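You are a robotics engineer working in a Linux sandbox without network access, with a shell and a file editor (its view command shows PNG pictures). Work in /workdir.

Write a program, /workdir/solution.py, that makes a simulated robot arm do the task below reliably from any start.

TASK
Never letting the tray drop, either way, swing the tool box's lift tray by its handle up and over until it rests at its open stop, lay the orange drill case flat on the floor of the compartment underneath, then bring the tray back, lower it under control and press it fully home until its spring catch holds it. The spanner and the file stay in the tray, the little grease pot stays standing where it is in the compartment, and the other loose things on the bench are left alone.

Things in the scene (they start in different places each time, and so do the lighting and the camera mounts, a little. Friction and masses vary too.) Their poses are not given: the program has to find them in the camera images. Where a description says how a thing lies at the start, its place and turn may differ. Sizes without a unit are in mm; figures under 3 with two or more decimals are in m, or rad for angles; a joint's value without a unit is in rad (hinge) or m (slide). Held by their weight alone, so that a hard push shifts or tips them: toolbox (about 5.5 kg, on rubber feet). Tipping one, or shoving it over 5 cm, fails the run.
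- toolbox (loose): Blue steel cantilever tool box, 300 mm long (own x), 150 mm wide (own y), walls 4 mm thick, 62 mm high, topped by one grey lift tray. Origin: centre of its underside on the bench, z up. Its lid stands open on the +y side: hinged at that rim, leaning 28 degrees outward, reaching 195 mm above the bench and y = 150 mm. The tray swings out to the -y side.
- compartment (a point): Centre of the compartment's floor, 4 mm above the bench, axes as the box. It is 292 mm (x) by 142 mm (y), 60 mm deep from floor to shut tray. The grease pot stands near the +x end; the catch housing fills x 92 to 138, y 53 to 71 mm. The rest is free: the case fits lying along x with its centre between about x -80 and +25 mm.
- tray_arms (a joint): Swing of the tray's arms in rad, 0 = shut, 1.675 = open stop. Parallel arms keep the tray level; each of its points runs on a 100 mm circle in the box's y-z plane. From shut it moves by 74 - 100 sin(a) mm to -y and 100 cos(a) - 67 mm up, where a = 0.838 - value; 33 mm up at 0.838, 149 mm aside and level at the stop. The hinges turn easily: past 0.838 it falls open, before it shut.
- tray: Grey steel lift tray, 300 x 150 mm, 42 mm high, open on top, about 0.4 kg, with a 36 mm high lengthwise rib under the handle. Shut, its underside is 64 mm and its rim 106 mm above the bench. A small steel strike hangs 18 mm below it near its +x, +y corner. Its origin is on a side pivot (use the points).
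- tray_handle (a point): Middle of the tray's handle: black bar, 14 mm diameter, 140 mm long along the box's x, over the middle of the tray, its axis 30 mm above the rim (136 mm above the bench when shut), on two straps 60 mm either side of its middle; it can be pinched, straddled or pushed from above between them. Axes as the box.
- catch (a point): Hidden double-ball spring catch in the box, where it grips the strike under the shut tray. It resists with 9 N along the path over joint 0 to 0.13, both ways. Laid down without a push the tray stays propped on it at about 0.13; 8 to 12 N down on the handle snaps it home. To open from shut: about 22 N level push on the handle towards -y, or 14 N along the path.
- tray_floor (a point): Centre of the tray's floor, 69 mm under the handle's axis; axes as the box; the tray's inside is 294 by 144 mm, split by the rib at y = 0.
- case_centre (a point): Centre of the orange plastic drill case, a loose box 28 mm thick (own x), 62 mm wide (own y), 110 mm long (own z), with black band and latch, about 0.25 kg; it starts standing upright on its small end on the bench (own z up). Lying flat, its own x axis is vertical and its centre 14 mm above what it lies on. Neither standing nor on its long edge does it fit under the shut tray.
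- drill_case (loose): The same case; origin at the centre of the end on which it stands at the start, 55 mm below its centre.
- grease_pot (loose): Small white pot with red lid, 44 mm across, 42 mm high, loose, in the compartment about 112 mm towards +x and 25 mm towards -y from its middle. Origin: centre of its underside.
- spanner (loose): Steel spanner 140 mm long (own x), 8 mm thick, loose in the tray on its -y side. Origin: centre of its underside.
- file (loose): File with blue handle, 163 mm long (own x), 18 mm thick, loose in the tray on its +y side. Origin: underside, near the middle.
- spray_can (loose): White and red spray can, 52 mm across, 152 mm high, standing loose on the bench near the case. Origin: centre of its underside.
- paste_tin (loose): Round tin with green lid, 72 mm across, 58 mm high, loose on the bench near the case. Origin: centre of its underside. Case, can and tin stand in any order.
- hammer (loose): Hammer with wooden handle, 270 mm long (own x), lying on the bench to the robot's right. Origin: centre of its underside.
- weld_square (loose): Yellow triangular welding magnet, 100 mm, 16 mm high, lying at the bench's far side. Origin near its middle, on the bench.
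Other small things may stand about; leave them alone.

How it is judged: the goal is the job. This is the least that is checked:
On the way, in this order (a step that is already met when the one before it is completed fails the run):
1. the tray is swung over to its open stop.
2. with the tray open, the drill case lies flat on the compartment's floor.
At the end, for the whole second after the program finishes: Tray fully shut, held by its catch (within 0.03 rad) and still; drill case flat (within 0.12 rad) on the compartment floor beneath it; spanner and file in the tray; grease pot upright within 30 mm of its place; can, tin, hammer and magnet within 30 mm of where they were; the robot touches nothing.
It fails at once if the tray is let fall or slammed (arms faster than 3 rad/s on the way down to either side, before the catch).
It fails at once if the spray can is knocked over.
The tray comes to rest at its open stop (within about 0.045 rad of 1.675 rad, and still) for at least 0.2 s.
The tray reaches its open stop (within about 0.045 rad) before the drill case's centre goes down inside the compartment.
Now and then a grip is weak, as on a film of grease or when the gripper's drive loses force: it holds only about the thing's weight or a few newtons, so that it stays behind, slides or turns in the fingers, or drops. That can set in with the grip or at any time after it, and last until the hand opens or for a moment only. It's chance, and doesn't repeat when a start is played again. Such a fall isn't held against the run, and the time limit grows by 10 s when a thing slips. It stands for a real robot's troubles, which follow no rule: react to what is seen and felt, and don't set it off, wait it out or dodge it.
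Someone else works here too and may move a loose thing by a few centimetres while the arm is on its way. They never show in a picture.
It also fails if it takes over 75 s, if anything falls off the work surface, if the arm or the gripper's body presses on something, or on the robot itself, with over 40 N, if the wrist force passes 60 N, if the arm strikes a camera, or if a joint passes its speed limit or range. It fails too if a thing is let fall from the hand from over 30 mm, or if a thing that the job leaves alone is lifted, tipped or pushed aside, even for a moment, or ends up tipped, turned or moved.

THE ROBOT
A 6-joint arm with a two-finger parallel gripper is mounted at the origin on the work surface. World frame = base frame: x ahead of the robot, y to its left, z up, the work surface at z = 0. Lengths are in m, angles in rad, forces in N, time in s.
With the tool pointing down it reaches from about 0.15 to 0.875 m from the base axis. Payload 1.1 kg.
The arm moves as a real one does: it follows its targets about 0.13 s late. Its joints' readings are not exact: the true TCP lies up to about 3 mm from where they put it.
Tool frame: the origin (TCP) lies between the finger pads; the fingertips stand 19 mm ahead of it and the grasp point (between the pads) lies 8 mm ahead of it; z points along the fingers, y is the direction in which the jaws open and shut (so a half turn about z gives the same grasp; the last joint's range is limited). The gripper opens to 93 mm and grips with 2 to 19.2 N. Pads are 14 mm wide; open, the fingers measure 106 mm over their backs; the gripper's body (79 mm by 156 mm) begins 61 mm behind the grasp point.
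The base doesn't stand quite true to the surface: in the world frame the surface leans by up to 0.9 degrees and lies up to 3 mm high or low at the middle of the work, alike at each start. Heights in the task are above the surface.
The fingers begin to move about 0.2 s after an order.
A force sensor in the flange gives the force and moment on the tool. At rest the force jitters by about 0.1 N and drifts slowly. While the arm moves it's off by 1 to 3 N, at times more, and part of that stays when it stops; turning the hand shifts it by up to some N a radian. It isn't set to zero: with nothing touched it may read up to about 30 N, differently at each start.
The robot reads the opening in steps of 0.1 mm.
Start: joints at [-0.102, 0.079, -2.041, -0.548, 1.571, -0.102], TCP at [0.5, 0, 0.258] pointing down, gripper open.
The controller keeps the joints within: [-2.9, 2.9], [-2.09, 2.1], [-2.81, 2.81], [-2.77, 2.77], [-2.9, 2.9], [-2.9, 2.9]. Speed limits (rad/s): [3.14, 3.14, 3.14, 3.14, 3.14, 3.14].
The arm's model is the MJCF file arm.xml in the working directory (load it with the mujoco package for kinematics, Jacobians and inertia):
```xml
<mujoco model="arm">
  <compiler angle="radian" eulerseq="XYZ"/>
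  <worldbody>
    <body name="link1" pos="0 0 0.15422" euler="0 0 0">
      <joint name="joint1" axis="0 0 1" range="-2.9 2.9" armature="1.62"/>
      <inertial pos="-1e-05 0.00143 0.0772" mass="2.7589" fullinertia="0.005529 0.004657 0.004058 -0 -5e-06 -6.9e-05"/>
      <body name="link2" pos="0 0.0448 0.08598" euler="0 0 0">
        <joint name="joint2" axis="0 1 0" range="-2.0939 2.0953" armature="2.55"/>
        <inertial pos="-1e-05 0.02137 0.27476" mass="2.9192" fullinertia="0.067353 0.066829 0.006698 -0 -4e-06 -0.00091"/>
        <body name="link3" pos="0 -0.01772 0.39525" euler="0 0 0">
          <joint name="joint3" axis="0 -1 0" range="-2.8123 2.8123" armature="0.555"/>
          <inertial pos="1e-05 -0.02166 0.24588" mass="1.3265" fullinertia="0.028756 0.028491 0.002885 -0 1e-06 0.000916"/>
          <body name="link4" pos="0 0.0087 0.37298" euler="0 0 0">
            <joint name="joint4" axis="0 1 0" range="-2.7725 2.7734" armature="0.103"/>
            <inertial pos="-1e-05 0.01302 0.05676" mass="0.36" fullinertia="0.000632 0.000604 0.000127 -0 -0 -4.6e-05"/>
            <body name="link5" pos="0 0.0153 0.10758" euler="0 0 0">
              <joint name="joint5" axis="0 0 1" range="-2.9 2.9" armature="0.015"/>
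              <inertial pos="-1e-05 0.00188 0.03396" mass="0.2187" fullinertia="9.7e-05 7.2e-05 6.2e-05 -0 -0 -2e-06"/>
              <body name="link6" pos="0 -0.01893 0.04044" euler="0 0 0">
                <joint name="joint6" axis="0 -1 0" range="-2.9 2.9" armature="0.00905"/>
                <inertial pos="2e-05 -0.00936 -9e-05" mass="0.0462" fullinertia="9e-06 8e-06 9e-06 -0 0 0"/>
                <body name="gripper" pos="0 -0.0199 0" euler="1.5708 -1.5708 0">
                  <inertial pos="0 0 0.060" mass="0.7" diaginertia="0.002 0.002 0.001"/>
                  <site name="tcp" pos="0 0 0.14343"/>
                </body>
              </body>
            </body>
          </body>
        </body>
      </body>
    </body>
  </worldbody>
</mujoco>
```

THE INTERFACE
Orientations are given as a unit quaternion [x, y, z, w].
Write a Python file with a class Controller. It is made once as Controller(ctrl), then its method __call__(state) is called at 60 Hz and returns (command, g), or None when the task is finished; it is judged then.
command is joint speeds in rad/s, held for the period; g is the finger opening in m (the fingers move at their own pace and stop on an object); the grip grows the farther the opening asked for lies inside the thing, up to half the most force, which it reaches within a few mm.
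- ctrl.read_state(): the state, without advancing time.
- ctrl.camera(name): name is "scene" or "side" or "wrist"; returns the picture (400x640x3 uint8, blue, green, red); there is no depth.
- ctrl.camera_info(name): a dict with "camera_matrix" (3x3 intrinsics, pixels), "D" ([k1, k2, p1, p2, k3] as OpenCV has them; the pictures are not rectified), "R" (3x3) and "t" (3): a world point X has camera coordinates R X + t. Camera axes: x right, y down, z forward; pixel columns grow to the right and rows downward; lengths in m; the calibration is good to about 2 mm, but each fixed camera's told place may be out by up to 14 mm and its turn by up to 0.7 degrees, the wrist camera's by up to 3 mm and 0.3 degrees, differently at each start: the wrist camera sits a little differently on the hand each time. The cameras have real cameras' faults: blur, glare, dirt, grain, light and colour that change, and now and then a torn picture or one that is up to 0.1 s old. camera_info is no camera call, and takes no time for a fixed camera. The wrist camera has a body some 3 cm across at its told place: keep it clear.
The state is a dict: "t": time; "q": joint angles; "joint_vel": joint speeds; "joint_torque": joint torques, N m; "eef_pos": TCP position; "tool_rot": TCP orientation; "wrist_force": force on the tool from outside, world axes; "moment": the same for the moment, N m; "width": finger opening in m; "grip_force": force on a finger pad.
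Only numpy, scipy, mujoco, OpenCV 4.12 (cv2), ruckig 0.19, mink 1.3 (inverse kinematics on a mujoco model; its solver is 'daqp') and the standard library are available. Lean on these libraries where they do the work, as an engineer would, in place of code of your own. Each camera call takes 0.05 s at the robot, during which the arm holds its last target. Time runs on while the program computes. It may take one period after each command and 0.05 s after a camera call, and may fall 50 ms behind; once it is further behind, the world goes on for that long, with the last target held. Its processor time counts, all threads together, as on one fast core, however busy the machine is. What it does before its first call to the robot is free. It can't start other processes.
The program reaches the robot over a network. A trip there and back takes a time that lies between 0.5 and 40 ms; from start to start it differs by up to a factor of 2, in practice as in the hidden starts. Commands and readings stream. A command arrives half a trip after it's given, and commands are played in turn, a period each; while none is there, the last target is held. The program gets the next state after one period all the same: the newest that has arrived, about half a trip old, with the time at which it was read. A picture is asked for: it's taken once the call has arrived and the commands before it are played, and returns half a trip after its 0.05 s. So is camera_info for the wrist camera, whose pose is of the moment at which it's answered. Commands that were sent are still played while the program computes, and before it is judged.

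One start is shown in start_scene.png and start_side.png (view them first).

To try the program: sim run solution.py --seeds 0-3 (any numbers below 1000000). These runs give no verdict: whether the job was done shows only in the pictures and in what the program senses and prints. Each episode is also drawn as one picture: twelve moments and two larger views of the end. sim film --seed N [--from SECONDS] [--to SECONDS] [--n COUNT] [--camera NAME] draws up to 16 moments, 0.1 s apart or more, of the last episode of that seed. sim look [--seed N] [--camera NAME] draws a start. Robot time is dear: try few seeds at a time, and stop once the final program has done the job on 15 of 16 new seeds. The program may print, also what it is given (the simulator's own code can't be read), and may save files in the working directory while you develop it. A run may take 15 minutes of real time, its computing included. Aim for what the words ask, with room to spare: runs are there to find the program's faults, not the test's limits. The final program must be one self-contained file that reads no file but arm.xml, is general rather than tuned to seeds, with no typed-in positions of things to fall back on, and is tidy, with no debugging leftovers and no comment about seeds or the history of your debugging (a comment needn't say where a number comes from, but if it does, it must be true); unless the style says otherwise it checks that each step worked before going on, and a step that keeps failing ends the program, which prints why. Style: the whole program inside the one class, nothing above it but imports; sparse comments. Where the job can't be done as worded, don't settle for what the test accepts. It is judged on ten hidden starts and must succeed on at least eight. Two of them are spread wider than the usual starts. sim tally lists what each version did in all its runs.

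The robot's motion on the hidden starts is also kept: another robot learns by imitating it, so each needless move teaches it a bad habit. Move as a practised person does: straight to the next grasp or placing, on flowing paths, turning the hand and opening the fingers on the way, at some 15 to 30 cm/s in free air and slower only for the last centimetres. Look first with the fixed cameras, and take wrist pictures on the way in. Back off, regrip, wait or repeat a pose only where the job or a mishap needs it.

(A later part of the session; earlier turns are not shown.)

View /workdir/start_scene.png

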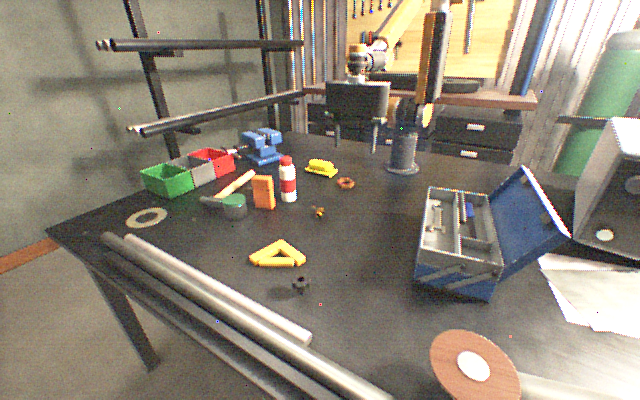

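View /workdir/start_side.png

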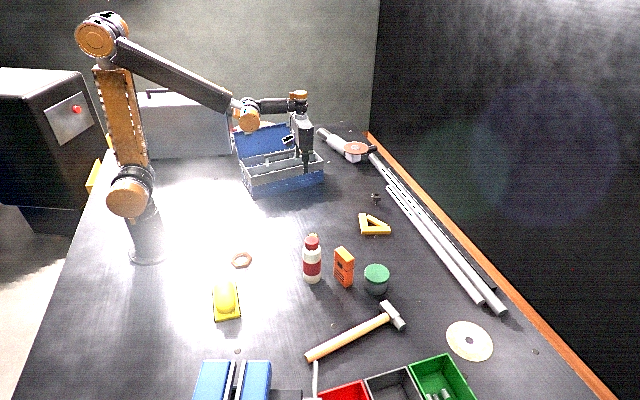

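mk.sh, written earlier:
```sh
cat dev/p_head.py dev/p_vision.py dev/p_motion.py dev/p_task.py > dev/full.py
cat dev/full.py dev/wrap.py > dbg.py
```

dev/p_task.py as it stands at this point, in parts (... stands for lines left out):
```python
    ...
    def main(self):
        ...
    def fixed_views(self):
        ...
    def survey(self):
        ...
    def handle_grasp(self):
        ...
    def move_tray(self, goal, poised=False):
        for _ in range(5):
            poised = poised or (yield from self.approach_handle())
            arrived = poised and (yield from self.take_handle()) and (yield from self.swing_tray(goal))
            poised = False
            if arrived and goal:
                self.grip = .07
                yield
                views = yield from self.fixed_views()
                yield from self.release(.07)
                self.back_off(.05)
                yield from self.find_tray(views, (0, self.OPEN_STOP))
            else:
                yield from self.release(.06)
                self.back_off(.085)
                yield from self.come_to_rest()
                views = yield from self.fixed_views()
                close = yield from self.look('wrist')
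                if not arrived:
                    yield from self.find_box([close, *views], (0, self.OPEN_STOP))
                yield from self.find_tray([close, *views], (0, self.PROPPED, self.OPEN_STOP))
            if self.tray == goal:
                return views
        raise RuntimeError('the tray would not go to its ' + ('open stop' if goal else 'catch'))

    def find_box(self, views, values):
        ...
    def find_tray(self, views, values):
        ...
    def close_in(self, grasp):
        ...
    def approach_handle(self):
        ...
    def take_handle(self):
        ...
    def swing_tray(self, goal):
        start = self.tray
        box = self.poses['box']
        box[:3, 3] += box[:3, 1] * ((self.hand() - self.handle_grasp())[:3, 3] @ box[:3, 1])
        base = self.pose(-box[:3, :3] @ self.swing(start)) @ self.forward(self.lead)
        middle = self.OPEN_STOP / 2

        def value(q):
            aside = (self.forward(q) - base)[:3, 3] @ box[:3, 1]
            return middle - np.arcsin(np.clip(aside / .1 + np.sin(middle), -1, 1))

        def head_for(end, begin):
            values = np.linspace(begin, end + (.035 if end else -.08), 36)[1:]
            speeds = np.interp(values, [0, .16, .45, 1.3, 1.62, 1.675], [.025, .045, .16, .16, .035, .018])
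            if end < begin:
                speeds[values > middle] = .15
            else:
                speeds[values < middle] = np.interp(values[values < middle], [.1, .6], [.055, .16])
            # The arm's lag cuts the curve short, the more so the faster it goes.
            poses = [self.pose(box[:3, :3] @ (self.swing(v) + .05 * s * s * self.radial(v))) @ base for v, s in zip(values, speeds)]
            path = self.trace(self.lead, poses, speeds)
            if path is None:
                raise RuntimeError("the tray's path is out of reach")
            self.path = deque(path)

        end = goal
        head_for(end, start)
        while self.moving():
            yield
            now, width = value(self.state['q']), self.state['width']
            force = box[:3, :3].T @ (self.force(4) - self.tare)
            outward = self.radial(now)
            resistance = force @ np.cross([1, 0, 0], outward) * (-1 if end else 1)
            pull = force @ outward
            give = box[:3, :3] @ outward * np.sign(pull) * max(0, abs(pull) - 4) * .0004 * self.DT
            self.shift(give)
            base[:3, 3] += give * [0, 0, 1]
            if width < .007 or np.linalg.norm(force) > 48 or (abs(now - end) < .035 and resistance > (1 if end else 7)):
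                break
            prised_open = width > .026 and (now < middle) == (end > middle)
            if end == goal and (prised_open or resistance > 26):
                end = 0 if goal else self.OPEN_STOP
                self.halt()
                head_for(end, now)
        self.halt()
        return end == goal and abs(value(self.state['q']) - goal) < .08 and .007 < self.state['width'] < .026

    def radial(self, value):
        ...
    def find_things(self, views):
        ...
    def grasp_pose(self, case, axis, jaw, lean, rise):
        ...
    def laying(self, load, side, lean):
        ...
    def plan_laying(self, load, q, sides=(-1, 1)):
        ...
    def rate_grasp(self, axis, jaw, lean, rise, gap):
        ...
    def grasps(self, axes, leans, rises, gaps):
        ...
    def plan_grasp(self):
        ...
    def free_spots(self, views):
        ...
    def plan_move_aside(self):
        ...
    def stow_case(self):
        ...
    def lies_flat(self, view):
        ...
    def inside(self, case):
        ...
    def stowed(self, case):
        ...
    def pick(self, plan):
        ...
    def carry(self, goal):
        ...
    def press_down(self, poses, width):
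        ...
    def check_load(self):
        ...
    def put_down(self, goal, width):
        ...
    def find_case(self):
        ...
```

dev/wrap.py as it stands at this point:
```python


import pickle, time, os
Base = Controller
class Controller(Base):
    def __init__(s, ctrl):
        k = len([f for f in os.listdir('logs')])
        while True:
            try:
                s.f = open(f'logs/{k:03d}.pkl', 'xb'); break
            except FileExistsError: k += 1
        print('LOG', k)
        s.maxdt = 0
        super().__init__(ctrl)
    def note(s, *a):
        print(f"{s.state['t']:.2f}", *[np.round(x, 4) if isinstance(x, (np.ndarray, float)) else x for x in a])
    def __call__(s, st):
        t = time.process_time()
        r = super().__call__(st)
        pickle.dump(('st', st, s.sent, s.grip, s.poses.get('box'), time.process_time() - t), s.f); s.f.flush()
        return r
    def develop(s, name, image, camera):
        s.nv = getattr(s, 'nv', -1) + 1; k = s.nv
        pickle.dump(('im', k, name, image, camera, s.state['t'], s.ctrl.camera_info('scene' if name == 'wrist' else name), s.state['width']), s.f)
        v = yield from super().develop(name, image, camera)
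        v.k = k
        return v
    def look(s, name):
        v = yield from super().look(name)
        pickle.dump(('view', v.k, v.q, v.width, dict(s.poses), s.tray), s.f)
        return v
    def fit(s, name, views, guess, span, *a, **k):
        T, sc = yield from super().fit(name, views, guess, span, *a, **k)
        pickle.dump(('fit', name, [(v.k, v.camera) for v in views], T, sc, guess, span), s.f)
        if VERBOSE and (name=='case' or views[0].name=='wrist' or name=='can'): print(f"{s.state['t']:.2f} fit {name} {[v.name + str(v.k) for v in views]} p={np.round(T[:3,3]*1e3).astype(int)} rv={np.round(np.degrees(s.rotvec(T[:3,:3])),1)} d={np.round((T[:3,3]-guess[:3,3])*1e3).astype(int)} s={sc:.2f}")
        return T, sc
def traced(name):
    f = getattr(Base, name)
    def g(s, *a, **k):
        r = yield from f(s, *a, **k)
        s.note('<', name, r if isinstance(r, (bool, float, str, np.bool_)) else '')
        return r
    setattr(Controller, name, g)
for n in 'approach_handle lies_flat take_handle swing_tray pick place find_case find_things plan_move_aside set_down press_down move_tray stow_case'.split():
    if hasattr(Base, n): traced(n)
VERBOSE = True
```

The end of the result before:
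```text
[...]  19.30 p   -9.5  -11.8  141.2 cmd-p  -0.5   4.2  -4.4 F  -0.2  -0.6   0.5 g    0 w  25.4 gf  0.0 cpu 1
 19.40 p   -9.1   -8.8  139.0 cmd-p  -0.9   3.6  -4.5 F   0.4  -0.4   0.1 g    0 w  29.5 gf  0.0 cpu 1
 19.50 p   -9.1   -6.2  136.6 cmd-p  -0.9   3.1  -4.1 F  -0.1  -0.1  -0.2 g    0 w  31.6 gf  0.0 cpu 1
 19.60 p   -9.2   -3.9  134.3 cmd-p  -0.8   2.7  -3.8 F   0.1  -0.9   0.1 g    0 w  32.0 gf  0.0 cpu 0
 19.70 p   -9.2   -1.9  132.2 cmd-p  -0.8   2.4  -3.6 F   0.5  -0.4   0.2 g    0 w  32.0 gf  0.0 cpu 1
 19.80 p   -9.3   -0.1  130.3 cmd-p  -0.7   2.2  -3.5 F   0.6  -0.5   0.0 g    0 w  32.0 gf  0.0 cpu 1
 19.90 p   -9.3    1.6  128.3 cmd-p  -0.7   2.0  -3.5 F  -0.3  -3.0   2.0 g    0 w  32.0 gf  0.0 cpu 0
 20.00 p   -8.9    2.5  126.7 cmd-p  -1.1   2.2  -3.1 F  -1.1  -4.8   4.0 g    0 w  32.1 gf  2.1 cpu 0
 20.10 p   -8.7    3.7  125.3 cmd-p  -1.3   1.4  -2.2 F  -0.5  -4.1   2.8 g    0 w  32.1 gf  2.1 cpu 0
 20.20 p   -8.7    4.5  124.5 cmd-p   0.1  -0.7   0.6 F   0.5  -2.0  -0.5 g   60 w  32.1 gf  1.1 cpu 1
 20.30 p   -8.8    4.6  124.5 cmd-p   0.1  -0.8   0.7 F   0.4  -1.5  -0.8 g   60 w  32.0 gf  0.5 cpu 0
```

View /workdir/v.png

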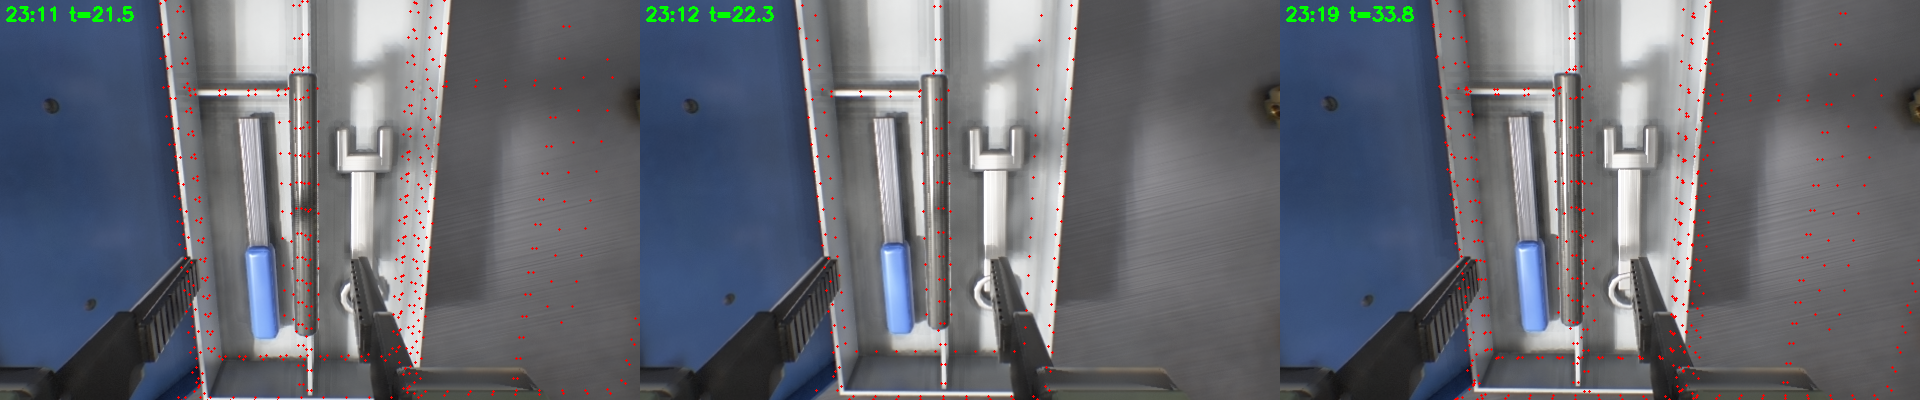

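```bash
cd /workdir; cat > dev/t5.py <<'E'
exec(open('dev/rb.py').read()); c=Controller(None)
for k in range(7,27):
    L=[r for r in load(k) if r[0]=='st' and r[4] is not None]; F=np.array([r[1]['wrist_force'] for r in L]); W=np.array([r[1]['width'] for r in L])
    sp=np.array([abs(r[1]['joint_vel']).max() for r in L])
    j=[(np.linalg.norm(F[i-3:i].mean(0)-np.median(F[i-30:i],0)),L[i][1]['t']) for i in range(30,len(L)) if sp[i]>.5 and W[i-30:i].min()>.03 and sp[i-30:i].min()>.1]
    idx=np.flatnonzero(W<.016); segs=np.split(idx,np.flatnonzero(np.diff(idx)>5)+1); o=''
    if len(segs)==2:
        s=segs[1]; B=L[s[10]][4]; tare=F[s[0]-14:s[0]-6].mean(0); Y=np.array([(np.linalg.inv(B)@c.forward(L[i][1]['q']))[1,3] for i in s]); now=.8375-np.arcsin(np.clip(Y/.1+np.sin(.8375),-1,1))
        res=np.array([(B[:3,:3].T@(F[i-4:i].mean(0)-tare))@np.cross([1,0,0],c.radial(n)) for i,n in zip(s,now)])
        y0=(np.linalg.inv(B)@c.forward(L[segs[0][3]][1]['q']))[1,3]
        o=f'catch {res[(now<.16)&(now>.035)].max():.1f} end {res[now<.035].max():.1f} now {now.min():.3f} y_end-y_first {(Y.max()-y0)*1e3:.1f}'
    print(k,'jolt %.1f at %.1f'%max(j),o)
E
python dev/t5.py
```

```text
7 jolt 5.3 at 17.5 catch 6.4 end 13.8 now -0.020 y_end-y_first 0.8
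8 jolt 4.5 at 17.4 catch 6.8 end 21.2 now -0.025 y_end-y_first 1.0
9 jolt 3.8 at 16.0 catch 6.1 end 18.7 now -0.022 y_end-y_first 0.8
10 jolt 4.8 at 10.7 catch 5.8 end 16.1 now -0.024 y_end-y_first 0.8
11 jolt 3.4 at 7.7 catch 6.5 end 17.3 now -0.020 y_end-y_first 0.6
12 jolt 3.8 at 7.2 catch 5.7 end 20.1 now -0.025 y_end-y_first 0.1
13 jolt 2.8 at 15.7 catch 5.7 end 18.3 now -0.018 y_end-y_first 0.5
14 jolt 4.3 at 16.1 catch 6.1 end 13.7 now -0.026 y_end-y_first 1.0
15 jolt 4.4 at 6.8 catch 6.7 end 16.7 now -0.025 y_end-y_first 1.3
16 jolt 3.0 at 9.9 catch 6.7 end 11.0 now -0.021 y_end-y_first 0.8
17 jolt 3.6 at 6.5 catch 6.3 end 18.5 now -0.021 y_end-y_first 0.6
18 jolt 4.1 at 15.2 catch 5.7 end 17.5 now -0.022 y_end-y_first 0.8
19 jolt 4.4 at 12.9 catch 5.9 end 17.4 now -0.021 y_end-y_first 0.5
20 jolt 3.6 at 20.3 catch 6.6 end 15.6 now -0.024 y_end-y_first 1.0
21 jolt 2.0 at 1.8 
22 jolt 5.5 at 22.8 catch 6.0 end 16.8 now -0.023 y_end-y_first 0.6
23 jolt 4.2 at 7.4 
24 jolt 3.2 at 16.9 
25 jolt 3.9 at 8.7 catch 6.9 end 15.5 now -0.023 y_end-y_first 0.8
26 jolt 4.5 at 14.6
```

```bash
cd /workdir; python - <<'E'
import re
t=open('dev/p_task.py').read()
t=t.replace("""            if width < .007 or np.linalg.norm(force) > 48 or (abs(now - end) < .035 and resistance > (1 if end else 7)):
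                break
""","""            if end:
                stopped = now > end - .035 and resistance > 1
            else:
                stopped = (now < .035 and resistance > 9) or (now < self.PROPPED and resistance > 15)
            if stopped or width < .007 or np.linalg.norm(force) > 48:
                break
""")
t=t.replace("        end = goal\n","        end, stopped = goal, False\n")
t=t.replace("""        return end == goal and abs(value(self.state['q']) - goal) < .08 and .007 < self.state['width'] < .026""",
"""        # Past the top the tray settles on its open stop by itself; the catch has to be felt to bottom out.
        there = stopped or value(self.state['q']) > self.OPEN_STOP - .05
        return end == goal and there and .007 < self.state['width'] < .018""")
t=t.replace("            if self.tray == goal:\n","            if self.tray == goal and (arrived or goal):\n")
t=re.sub(r" *self\.note\(.*\n","",t)
open('dev/p_task.py','w').write(t)
w=open('dev/wrap.py').read()
w=w.replace("        r = yield from f(s, *a, **k)\n","        if name == 'pick': p = a[0]; s.note('plan', p.style[0], p.grasp[:3, 2], p.style[3:], p.room, p.cost, getattr(getattr(p, 'laying', 0), 'pitch', 0))\n        r = yield from f(s, *a, **k)\n")
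open('dev/wrap.py','w').write(w)
E
sh dev/mk.sh; cp dev/full.py solution.py; wc solution.py; sed -n 1,400p solution.py
```

```bash
cd /workdir; sed -n '400,640p' dev/full.py
```

```bash
cd /workdir; sed -n '640,$p' dev/full.py
```

```text
 1085  6890 58266 solution.py
import itertools
import time
from collections import deque
from types import SimpleNamespace

import cv2
import mujoco
import numpy as np
from scipy.interpolate import BSpline, CubicHermiteSpline, make_interp_spline
from scipy.spatial.transform import Rotation


class Controller:
    DT = 1 / 60
    PROPPED, OPEN_STOP = .13, 1.675
    CASE = np.array([.014, .031, .055])
    DOWN = np.diag([1., -1., -1.])
    UP = np.array([0., 0., 1.])
    LIMITS = np.array([[-2.8, -2., -2.74, -2.69, .3, -2.82], [2.8, 2., -.35, 2.69, 2.8, 2.82]])
    THINGS = 'box', 'tray', 'can', 'tin', 'case'
    SMOOTH = np.convolve(np.ones(13), np.ones(7)) / 91
    # Hue, half width of the hue band (degrees) and least chroma.
    COLOURS = {'blue': (218, 30, .17), 'orange': (24, 19, .22), 'red': (356, 13, .2), 'green': (145, 35, .1)}

    def __init__(self, ctrl):
        cv2.setNumThreads(1)
        self.ctrl = ctrl
        self.rng = np.random.default_rng(0)
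        self.build_model()
        self.shapes = {'case': self.case_shape(),
                       'can': self.upright_shape([(.026, .032, .086, 'red'), (.018, .128, .152, 'red')], .026, .11),
                       'tin': self.upright_shape([(.036, .05, .058, 'green')], .036, .058)}
        self.shapes.update({value: self.box_shape(value) for value in (0, self.PROPPED, self.OPEN_STOP)})
        self.poses = {}
        self.lenses = {}
        self.tray = 0
        self.grip = .093
        self.leaving = np.zeros(3)
        self.unloading_until = 0
        self.state = None
        self.forces = deque(maxlen=30)
        self.program = self.main()

    def __call__(self, state):
        if self.state is None:
            self.sent = state['q'].copy()
            self.halt(self.sent)
        self.state = state
        self.forces.append(state['wrist_force'])
        try:
            deadline = time.process_time() + .011
            while next(self.program) == 'busy' and time.process_time() < deadline:
                pass
        except StopIteration:
            return None
        except RuntimeError as reason:
            print('Stopped:', reason)
            return None
        return self.step(), self.grip

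    # ---- geometry

    @staticmethod
    def pose(p=(0, 0, 0), R=None):
        T = np.eye(4)
        T[:3, 3] = p
        if R is not None:
            T[:3, :3] = R
        return T

    @staticmethod
    def turn(vector):
        return cv2.Rodrigues(np.asarray(vector, float))[0]

    @staticmethod
    def rotvec(R):
        quat, vector = np.zeros(4), np.zeros(3)
        mujoco.mju_mat2Quat(quat, R.ravel())
        mujoco.mju_quat2Vel(vector, quat, 1)
        return vector

    def swing(self, value):
        a, a0 = self.OPEN_STOP / 2 - value, self.OPEN_STOP / 2
        return .1 * np.array([0, np.sin(a) - np.sin(a0), np.cos(a) - np.cos(a0)])

    def lid_pose(self):
        return self.pose((0, .079, .062), self.turn([-np.radians(28), 0, 0]))

    def build_model(self):
        """The arm with rough hulls and the things around it, for kinematics and clearances."""
        spec = mujoco.MjSpec.from_file('arm.xml')
        kind = mujoco.mjtGeom
        finger, hand, wrist, forearm, held = 1, 2, 4, 8, 16
        roles = {}

        def add(body, name, shape, size, pos=(0, 0, 0), member=0, meets=0, room=0., **more):
            # Group 1 hides nothing from the cameras.
            group = int(name in ('camera', 'load', 'case', 'bench', 'clutter'))
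            body.add_geom(name=name, type=shape, size=np.resize(size, 3), pos=pos, group=group, mass=1e-3, **more)
            roles[name] = member, meets, room

        gripper, tcp = spec.body('gripper'), spec.site('tcp').pos
        add(gripper, 'body', kind.mjGEOM_BOX, (.04, .078, .041), tcp + (-.017, 0, -.094), hand)
        add(gripper, 'camera', kind.mjGEOM_SPHERE, .022, tcp + (.071, .02, -.123), hand, room=.004)
        add(gripper, 'flange', kind.mjGEOM_CAPSULE, (.027, .03), tcp + (0, 0, -.175), hand)
        for side in (-1, 1):
            jaw = gripper.add_body(pos=tcp)
            jaw.add_joint(type=mujoco.mjtJoint.mjJNT_SLIDE, axis=(0, side, 0))
            add(jaw, f'pad{side}', kind.mjGEOM_BOX, (.007, .0035, .02), (0, side * .0035, -.001), finger)
            add(jaw, f'stem{side}', kind.mjGEOM_BOX, (.011, .004, .017), (0, side * .004, -.038), finger)
        everything = finger | hand | wrist | forearm | held
        for name, link, radius, ends, member, meets in (
                ('column', 'link1', .05, (0, 0, -.15, 0, 0, .08), 0, everything - forearm),
                ('shoulder', 'link2', .05, (0, -.08, 0, 0, .03, 0), 0, everything - forearm),
                ('upper arm', 'link2', .04, (0, .025, 0, 0, .025, .39), 0, everything - forearm),
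                ('forearm', 'link3', .033, (0, -.02, 0, 0, -.02, .34), forearm, hand),
                ('knuckle', 'link4', .032, (0, -.025, 0, 0, .025, 0), wrist, 0),
                ('tube', 'link4', .024, (0, .015, 0, 0, .015, .12), wrist, 0)):
            add(spec.body(link), name, kind.mjGEOM_CAPSULE, radius, member=member, meets=meets, room=.005, fromto=ends)
        add(spec.worldbody, 'bench', kind.mjGEOM_PLANE, 1, (0, 0, -.008), meets=finger)
        add(spec.worldbody, 'clutter', kind.mjGEOM_PLANE, 1, (0, 0, .035), meets=hand | wrist | forearm)
        things = {name: spec.worldbody.add_body(name=name, mocap=True) for name in self.THINGS}
        lid = self.lid_pose()
        for name, half, centre in (('front', (.15, .002, .031), (0, -.073, .031)), ('back', (.15, .002, .031), (0, .073, .031)),
                                   ('left', (.005, .075, .031), (-.151, 0, .031)), ('right', (.005, .075, .031), (.151, 0, .031)),
                                   ('catch', (.023, .009, .029), (.115, .062, .033))):
            add(things['box'], name, kind.mjGEOM_BOX, half, centre, meets=everything)
        for name, half, centre in (('lid', (.15, .002, .075), (0, 0, .075)), ('brim', (.15, .01, .012), (0, -.008, .138)),
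                                   ('left cheek', (.002, .009, .075), (-.149, -.008, .075)),
                                   ('right cheek', (.002, .009, .075), (.149, -.008, .075))):
            add(things['box'], name, kind.mjGEOM_BOX, half, (lid @ (*centre, 1))[:3], meets=everything,
                quat=Rotation.from_matrix(lid[:3, :3]).as_quat(scalar_first=True))
        add(things['box'], 'pot', kind.mjGEOM_CYLINDER, (.022, .021), (.112, -.025, .025), meets=everything, room=.008)
        for name, half, centre in (('base', (.15, .075, .0015), (0, 0, .0655)), ('rib', (.15, .002, .02), (0, 0, .085)),
                                   ('near side', (.15, .0015, .021), (0, -.0735, .085)), ('far side', (.15, .0015, .021), (0, .0735, .085)),
                                   ('left end', (.005, .075, .021), (-.152, 0, .085)), ('right end', (.005, .075, .021), (.152, 0, .085)),
                                   ('handle', (.07, .007, .02), (0, 0, .123))):
            add(things['tray'], name, kind.mjGEOM_BOX, half, centre, meets=everything)
        add(things['can'], 'can', kind.mjGEOM_CYLINDER, (.026, .076), (0, 0, .076), meets=everything, room=.01)
        add(things['tin'], 'tin', kind.mjGEOM_CYLINDER, (.036, .029), (0, 0, .029), meets=everything, room=.005)
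        add(things['case'], 'case', kind.mjGEOM_BOX, self.CASE, meets=hand | wrist | forearm, room=-.006)
        add(gripper, 'load', kind.mjGEOM_BOX, self.CASE, tcp + (0, 0, .01), member=held)
        self.model = spec.compile()
        self.model.geom('load').sameframe = 0
        self.data = mujoco.MjData(self.model)
        member, meets, room = zip(*(roles[self.model.geom(i).name] for i in range(self.model.ngeom)))
        self.pairs = np.argwhere(np.bitwise_and.outer(member, meets))
        self.allowance = np.take(room, self.pairs).sum(1)

    # ---- vision: shapes are samples on faces and edges, scored against colour and edge maps

    def shape(self, cuboids, step, lines=(), frame=None):
        faces, edges = [], []
        eye = np.eye(3)

        def spaced(half, pitch):
            n = max(1, round(2 * half / pitch))
            return ((np.arange(n) + .5) * 2 / n - 1) * half, 2 * half / n

        for centre, half, colour in cuboids:
            for i, j, k in ((0, 1, 2), (1, 2, 0), (2, 0, 1)):
                (us, du), (vs, dv) = spaced(half[j], step * 1.6), spaced(half[k], step * 1.6)
                for s, u, v in itertools.product((-1, 1), us, vs) if colour else ():
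                    faces.append([centre + s * half[i] * eye[i] + u * eye[j] + v * eye[k], s * eye[i] * du * dv])
                ws, dw = spaced(half[i], step)
                for s, t, w in itertools.product((-1, 1), (-1, 1), ws):
                    point = centre + w * eye[i] + s * half[j] * eye[j] + t * half[k] * eye[k]
                    edges.append([point, eye[i] * dw, s * eye[j], t * eye[k]])
        for centre, axis, half in lines:
            ws, dw = spaced(half, step)
            edges += [[centre + w * eye[axis], eye[axis] * dw, eye[2], eye[2]] for w in ws]
        faces, edges = np.reshape(faces, (-1, 2, 3)), np.array(edges)
        for samples in (faces, edges) if frame is not None else ():
            samples[:] = samples @ frame[:3, :3].T
            samples[:, 0] += frame[:3, 3]
        return SimpleNamespace(faces=faces, edges=edges, colour=cuboids[0][2])

    def box_shape(self, value):
        shift = self.swing(value)
        lines = [(shift + (0, s * y, z), 0, half) for s in (-1, 1)
                 for y, z, half in ((.072, .106, .147), (.0015, .103, .147), (.007, .136, .07))]
        lines += [(shift + (s * x, 0, z), 1, half) for s in (-1, 1) for x, z, half in ((.147, .106, .072), (.07, .14, .007))]
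        lines += [(shift + (x, .037, .1), 1, .034) for x in (.059, .062)]
        box = self.shape([((0, 0, .031), (.15, .075, .031), 'blue'), (shift + (0, 0, .085), (.15, .075, .021), None)], .016, lines)
        lid = self.shape([((0, -.008, .075), (.15, .008, .075), 'blue')], .016, frame=self.lid_pose())
        faces, edges = np.vstack([box.faces, lid.faces]), np.vstack([box.edges, lid.edges[lid.edges[:, 0, 2] > .09]])
        # The few crosswise edges alone tell where the box is along its length, so they count double.
        edges[edges[:, 1, 0] == 0, 1] *= 2
        point, normal = faces[:, 0], faces[:, 1]
        hidden = (normal[:, 2] < 0) & (point[:, 2] < .01) | (normal[:, 2] > 0) & (abs(point[:, 2] - .085) < .025)
        return SimpleNamespace(faces=faces[~hidden], edges=edges, colour='blue')

    def case_shape(self):
        case = self.shape([((0, 0, 0), self.CASE, 'orange')], .006)
        edges = case.edges[abs((case.edges[:, 0] * np.sign(case.edges[:, 1])).sum(1)) < np.sign(case.edges[:, 1]) @ self.CASE - .004]
        band = [[(x, y, .0168), (0, .006, 0), (np.sign(x), 0, 0), (np.sign(x), 0, 0)] for x in (-.014, .014) for y in np.arange(-4, 5) * .006]
        edges = np.vstack([edges, band])
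        edges[edges[:, 1, 2] == 0, 1] *= 1.6
        return SimpleNamespace(faces=case.faces * [[.97], [1]], edges=edges, colour='orange')

    def upright_shape(self, bands, radius, height):
        faces, edges = [], []
        for angle in np.arange(12) * np.pi / 6:
            out = np.array([np.cos(angle), np.sin(angle), 0])
            along = np.cross(self.UP, out) * np.pi / 6
            for r, low, high, colour in bands:
                for z in low + (high - low) * np.array([1, 3, 5]) / 6:
                    faces.append([r * out + z * self.UP, out * r * np.pi / 6 * (high - low) / 3])
                edges.append([r * out + low * self.UP, r * along, out, out])
                edges.append([r * out + high * self.UP, r * along, out, self.UP if high >= height else out])
            edges.append([radius * out, radius * along, out, out])
            edges += [[radius * out + k * height * self.UP, .1 * height * self.UP, out, out] for k in (.3, .7)]
            faces += [[k * r * out + high * self.UP, self.UP * np.pi * r * r / 24] for k in (.5, .87)]
        return SimpleNamespace(faces=np.array(faces), edges=np.array(edges), colour=colour)

    def develop(self, name, image, camera):
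        lens = self.lenses[name]
        image = cv2.remap(image, *lens.maps, cv2.INTER_LINEAR, borderMode=cv2.BORDER_REPLICATE).astype(np.float32)
        soft = cv2.GaussianBlur(image, (0, 0), 1.3 if name == 'scene' else .9)
        grain = float(np.median(abs(image[::5, ::5] - soft[::5, ::5])))
        yield 'busy'
        gx, gy = (cv2.Sobel(soft, -1, *order, scale=1 / 8) for order in ((1, 0), (0, 1)))
        xx, yy, xy = (cv2.transform(a * b, np.ones((1, 3))) for a, b in ((gx, gx), (gy, gy), (gx, gy)))
        energy = xx + yy
        energy = .7 * cv2.dilate(energy, np.ones((5, 5))) + 10 * float(np.median(energy[::5, ::5])) + 6
        edges = cv2.merge([(xx - yy) / energy, 2 * xy / energy])
        yield 'busy'
        blue, green, red = cv2.split(soft)
        value = cv2.max(cv2.max(blue, green), red)
        unclipped = np.clip((250 - cv2.min(cv2.min(blue, green), red)) / 30, .2, 1)
        value += .15 * float(np.median(value[::5, ::5])) + 4 + 8 * grain
        opponent = []
        for channel in (red - (green + blue) / 2, (green - blue) * .866):
            coarse = np.clip(channel[4::8, 4::8] + 128.5, 103, 153).astype(np.uint8)
            cast = cv2.medianBlur(coarse, 61 if name == 'wrist' else 11).astype(np.float32) - 128
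            opponent.append((channel - cv2.resize(cast, channel.shape[::-1])) / value)
        chroma, hue = cv2.cartToPolar(*opponent, angleInDegrees=True)
        yield 'busy'
        return SimpleNamespace(name=name, camera=camera, K=lens.K, edges={(0, False): edges}, colours={},
                               chroma=chroma, hue=(hue / 2).astype(np.uint8), unclipped=unclipped)

    def colour_map(self, view, colour):
        if colour not in view.colours:
            hue, band, least = self.COLOURS[colour]
            off = (np.arange(256) * 2 + 1 - hue + 180) % 360 - 180
            table = np.clip((band - abs(off)) / 8 + .5, 0, 1)
            if colour == 'orange':
                table[(off > 0) & (off < 38) & (table < .45)] = .45
            match = cv2.LUT(view.hue, table.astype(np.float32)) * np.clip(view.chroma / least - .5, 0, 1)
            if view.name != 'wrist' and colour in ('red', 'green'):
                match *= np.clip(2 - 4 * cv2.blur(match, (45, 45)), 0, 1)
            view.colours[colour] = cv2.blur(match - .4 * view.unclipped, (3, 3))
        return view.colours[colour]

    def edge_map(self, view, colour, blur):
        level, orange = int(np.clip(np.log2(max(blur, 1)), 0, 3)) + 1, colour == 'orange'
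        if (0, orange) not in view.edges:
            near = .3 + .7 * np.clip(2 * cv2.dilate(self.colour_map(view, colour), np.ones((7, 7))) + .6, 0, 1)
            view.edges[0, orange] = view.edges[0, False] * cv2.merge([near, near])
        if (level, orange) not in view.edges:
            size = (2 ** level + 1,) * 2
            edges = cv2.blur(view.edges[0, orange], size)
            view.edges[level, orange] = cv2.blur(edges, size) if level > 1 else edges
        return view.edges[level, orange]

    def unhidden(self, name, view, pose):
        """The samples of a shape at this pose that nothing else hides from the camera."""
        shape = self.shapes[name]
        if isinstance(name, str):
            self.arrange(view.width, self.tray, **{name: None})
        else:
            self.arrange(view.width, name, box=pose)
        self.forward(view.q)
        eye = view.camera[:3, 3]
        rays = np.vstack([shape.faces[:, 0], shape.edges[:, 0]]) @ pose[:3, :3].T + pose[:3, 3] - eye
        lengths = np.linalg.norm(rays, axis=1)
        hits, distances = np.zeros(len(rays), np.int32), np.zeros(len(rays))
        groups = np.array([1, 0, 0, 0, 0, 0], np.uint8)
        mujoco.mj_multiRay(self.model, self.data, eye.copy(), (rays / lengths[:, None]).ravel(), groups, True, -1,
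                           hits, distances, None, len(rays), 3.)
        clear = (hits < 0) | (distances > lengths - .012)
        clear[[0, -1]] = True
        faces, edges = shape.faces[clear[:len(shape.faces)]], shape.edges[clear[len(shape.faces):]]
        if name == 'case':
            self.round_edges(edges, (eye - pose[:3, 3]) @ pose[:3, :3])
        return SimpleNamespace(faces=faces, edges=edges, colour=shape.colour)

    @staticmethod
    def round_edges(edges, eye, radius=.004):
        point, tangent, left, right = edges.transpose(1, 0, 2)
        sight, corner = eye - point, (left * right).sum(1, keepdims=True) == 0
        outline = (sight * left).sum(1, keepdims=True) * (sight * right).sum(1, keepdims=True) < 0
        normal = np.where(outline, np.cross(tangent, sight), left + right)
        normal *= np.sign((normal * (left + right)).sum(1, keepdims=True)) / np.linalg.norm(normal, axis=1, keepdims=True)
        point += corner * radius * (normal - left - right)

    def score(self, shape, view, poses, distance, blur, fill=1.):
        """How well the picture bears out each pose, roughly in metres of matched outline."""
        local = np.linalg.inv(view.camera) @ poses
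        eye = -np.einsum('hji,hj->hi', local[:, :3, :3], local[:, :3, 3]).astype(np.float32)
        P = (view.K @ local[:, :3]).astype(np.float32)
        scale = view.K[0, 0] / distance

        def image(vectors):
            return (P[:, :, :3].reshape(-1, 3) @ vectors.T).reshape(len(P), 3, -1)

        def project(points):
            out = image(points) + P[:, :, 3:]
            depth = np.maximum(out[:, 2], .02)
            return out[:, 0] / depth, out[:, 1] / depth, depth

        def facing(points, normals):
            return eye @ normals.T - (points * normals).sum(1)

        points, normals = shape.faces.astype(np.float32).transpose(1, 0, 2)
        u, v, depth = project(points)
        area = np.maximum(facing(points, normals), 0) / (depth * depth * depth)
        filled = (area * cv2.remap(self.colour_map(view, shape.colour), u, v, cv2.INTER_LINEAR)).sum(1) * distance ** 2
        points, tangents, left, right = shape.edges.astype(np.float32).transpose(1, 0, 2)
        (u, v, depth), d = project(points), image(tangents)
        du, dv = (d[:, 0] - u * d[:, 2]) / depth, (d[:, 1] - v * d[:, 2]) / depth
        found = cv2.remap(self.edge_map(view, shape.colour, blur * scale), u, v, cv2.INTER_LINEAR)
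        aligned = (found[..., 0] * (dv * dv - du * du) - found[..., 1] * 2 * du * dv) / np.sqrt(du * du + dv * dv + 1e-9)
        a, b = facing(points, left) / depth, facing(points, right) / depth
        # An inner edge beside a face seen edge-on would count the outline twice.
        inner = np.where(abs((left * right).sum(1)) < .5, np.clip(2.5 * np.minimum(a, b) - .35, 0, .8), 1)
        weight = np.where(a * b < 0, 1, inner * (a > 0))
        return fill * filled / .025 + (aligned * weight).sum(1) / scale

    def fit(self, name, views, guess, span, rounds=7, count=200, first=None, axes=np.eye(3), fill=1.):
        """The best pose within guess +- span (shift, then turn, along axes), and its score."""
        shape, span = self.shapes[name], np.array(span, float)
        batch = max(20, 70000 // (len(shape.faces) + 2 * len(shape.edges)))
        offsets = self.rng.uniform(-1, 1, (first or count, 6)) * span
        offsets[0] = 0
        metres = np.repeat([1, np.linalg.norm(shape.edges[:, 0].std(0))], 3)
        extents = 2 * (span * metres)[span > 0]
        spacing = (extents.prod() / len(offsets)) ** (1 / len(extents))
        distances = [np.linalg.norm((view.camera - guess)[:3, 3]) for view in views]
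        best = guess
        for reach in np.geomspace(max(spacing, .002), .0005, rounds):
            poses = np.tile(guess, (len(offsets), 1, 1))
            poses[:, :3, 3] += offsets[:, :3] @ axes.T
            poses[:, :3, :3] = Rotation.from_rotvec(offsets[:, 3:] @ axes.T).as_matrix() @ guess[:3, :3]
            scores = np.zeros(len(poses))
            for view, distance in zip(views, distances):
                seen = shape if best is guess and span[0] > .03 else self.unhidden(name, view, best)
                for i in range(0, len(poses), batch):
                    scores[i:i + batch] += self.score(seen, view, poses[i:i + batch], distance, .6 * reach, fill)
                    yield 'busy'
            order = np.argsort(-scores)[:max(3, count // 12)]
            best = poses[order[0]]
            parents = offsets[order][self.rng.integers(len(order), size=(3, count))]
            mixed = parents[0] + .6 * (parents[1] - parents[2]) * self.rng.random((count, 1))
            offsets = np.vstack([offsets[order], mixed + .5 * reach / metres * self.rng.normal(size=(count, 6))])[:count]
            offsets = np.clip(offsets, -span, span)
        return best, scores[order[0]]

    def case_yaw(self, views, case):
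        """The standing case's pose with its yaw refined; each camera may place it a little differently."""
        yaws, steps = np.radians(np.arange(-90, 90, 5)), np.linspace(-.012, .012, 7)
        poses = np.tile(case, (len(yaws), len(steps) ** 2, 1, 1))
        poses[..., :3, :3] = Rotation.from_rotvec(np.outer(yaws, self.UP)).as_matrix()[:, None]
        poses[..., :2, 3] += list(itertools.product(steps, steps))
        total = np.zeros(len(yaws))
        for view, part in itertools.product(views, np.split(np.arange(len(yaws)), 4)):
            distance = np.linalg.norm((view.camera - case)[:3, 3])
            scores = self.score(self.shapes['case'], view, poses[part].reshape(-1, 4, 4), distance, 0, .3)
            total[part] += scores.reshape(len(part), -1).max(1)
            yield 'busy'
        return self.pose(case[:3, 3], poses[total.argmax(), 0, :3, :3])

    def add_lens(self, name, info):
        K = info['camera_matrix']
        self.lenses[name] = SimpleNamespace(K=K, maps=cv2.initUndistortRectifyMap(K, info['D'], None, K, (640, 400), cv2.CV_16SC2),
                                            mount=np.linalg.inv(self.pose(info['t'], info['R'])))

    @staticmethod
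    def torn(image):
        slope = cv2.Sobel(cv2.blur(image[..., 1].astype(np.float32), (3, 1)), -1, 1, 0, ksize=1)
        upper, lower = slope[:-3] + slope[1:-2], slope[2:-1] + slope[3:]
        mismatch = abs(upper - lower).mean(1, keepdims=True) + .01
        row = np.argmax(mismatch / cv2.blur(mismatch, (1, 15)))
        shifted = min(abs(np.roll(upper[row], by) - lower[row]).mean() for by in range(-40, 41) if abs(by) > 1)
        return shifted < .65 * mismatch[row, 0]

    def look(self, name):
        for _ in range(3):
            before = self.ctrl.read_state()
            image = self.ctrl.camera(name)
            after = self.ctrl.read_state()
            if not self.torn(image):
                break
            yield
        span = max(after['t'] - before['t'], .05)
        motion = CubicHermiteSpline([0, span], [before['q'], after['q']], [before['joint_vel'], after['joint_vel']])
        q, mount = motion(span - .05), self.lenses[name].mount
        view = yield from self.develop(name, image, self.forward(q) @ mount if name == 'wrist' else mount)
        view.q, view.width = q, after['width']
        return view
```

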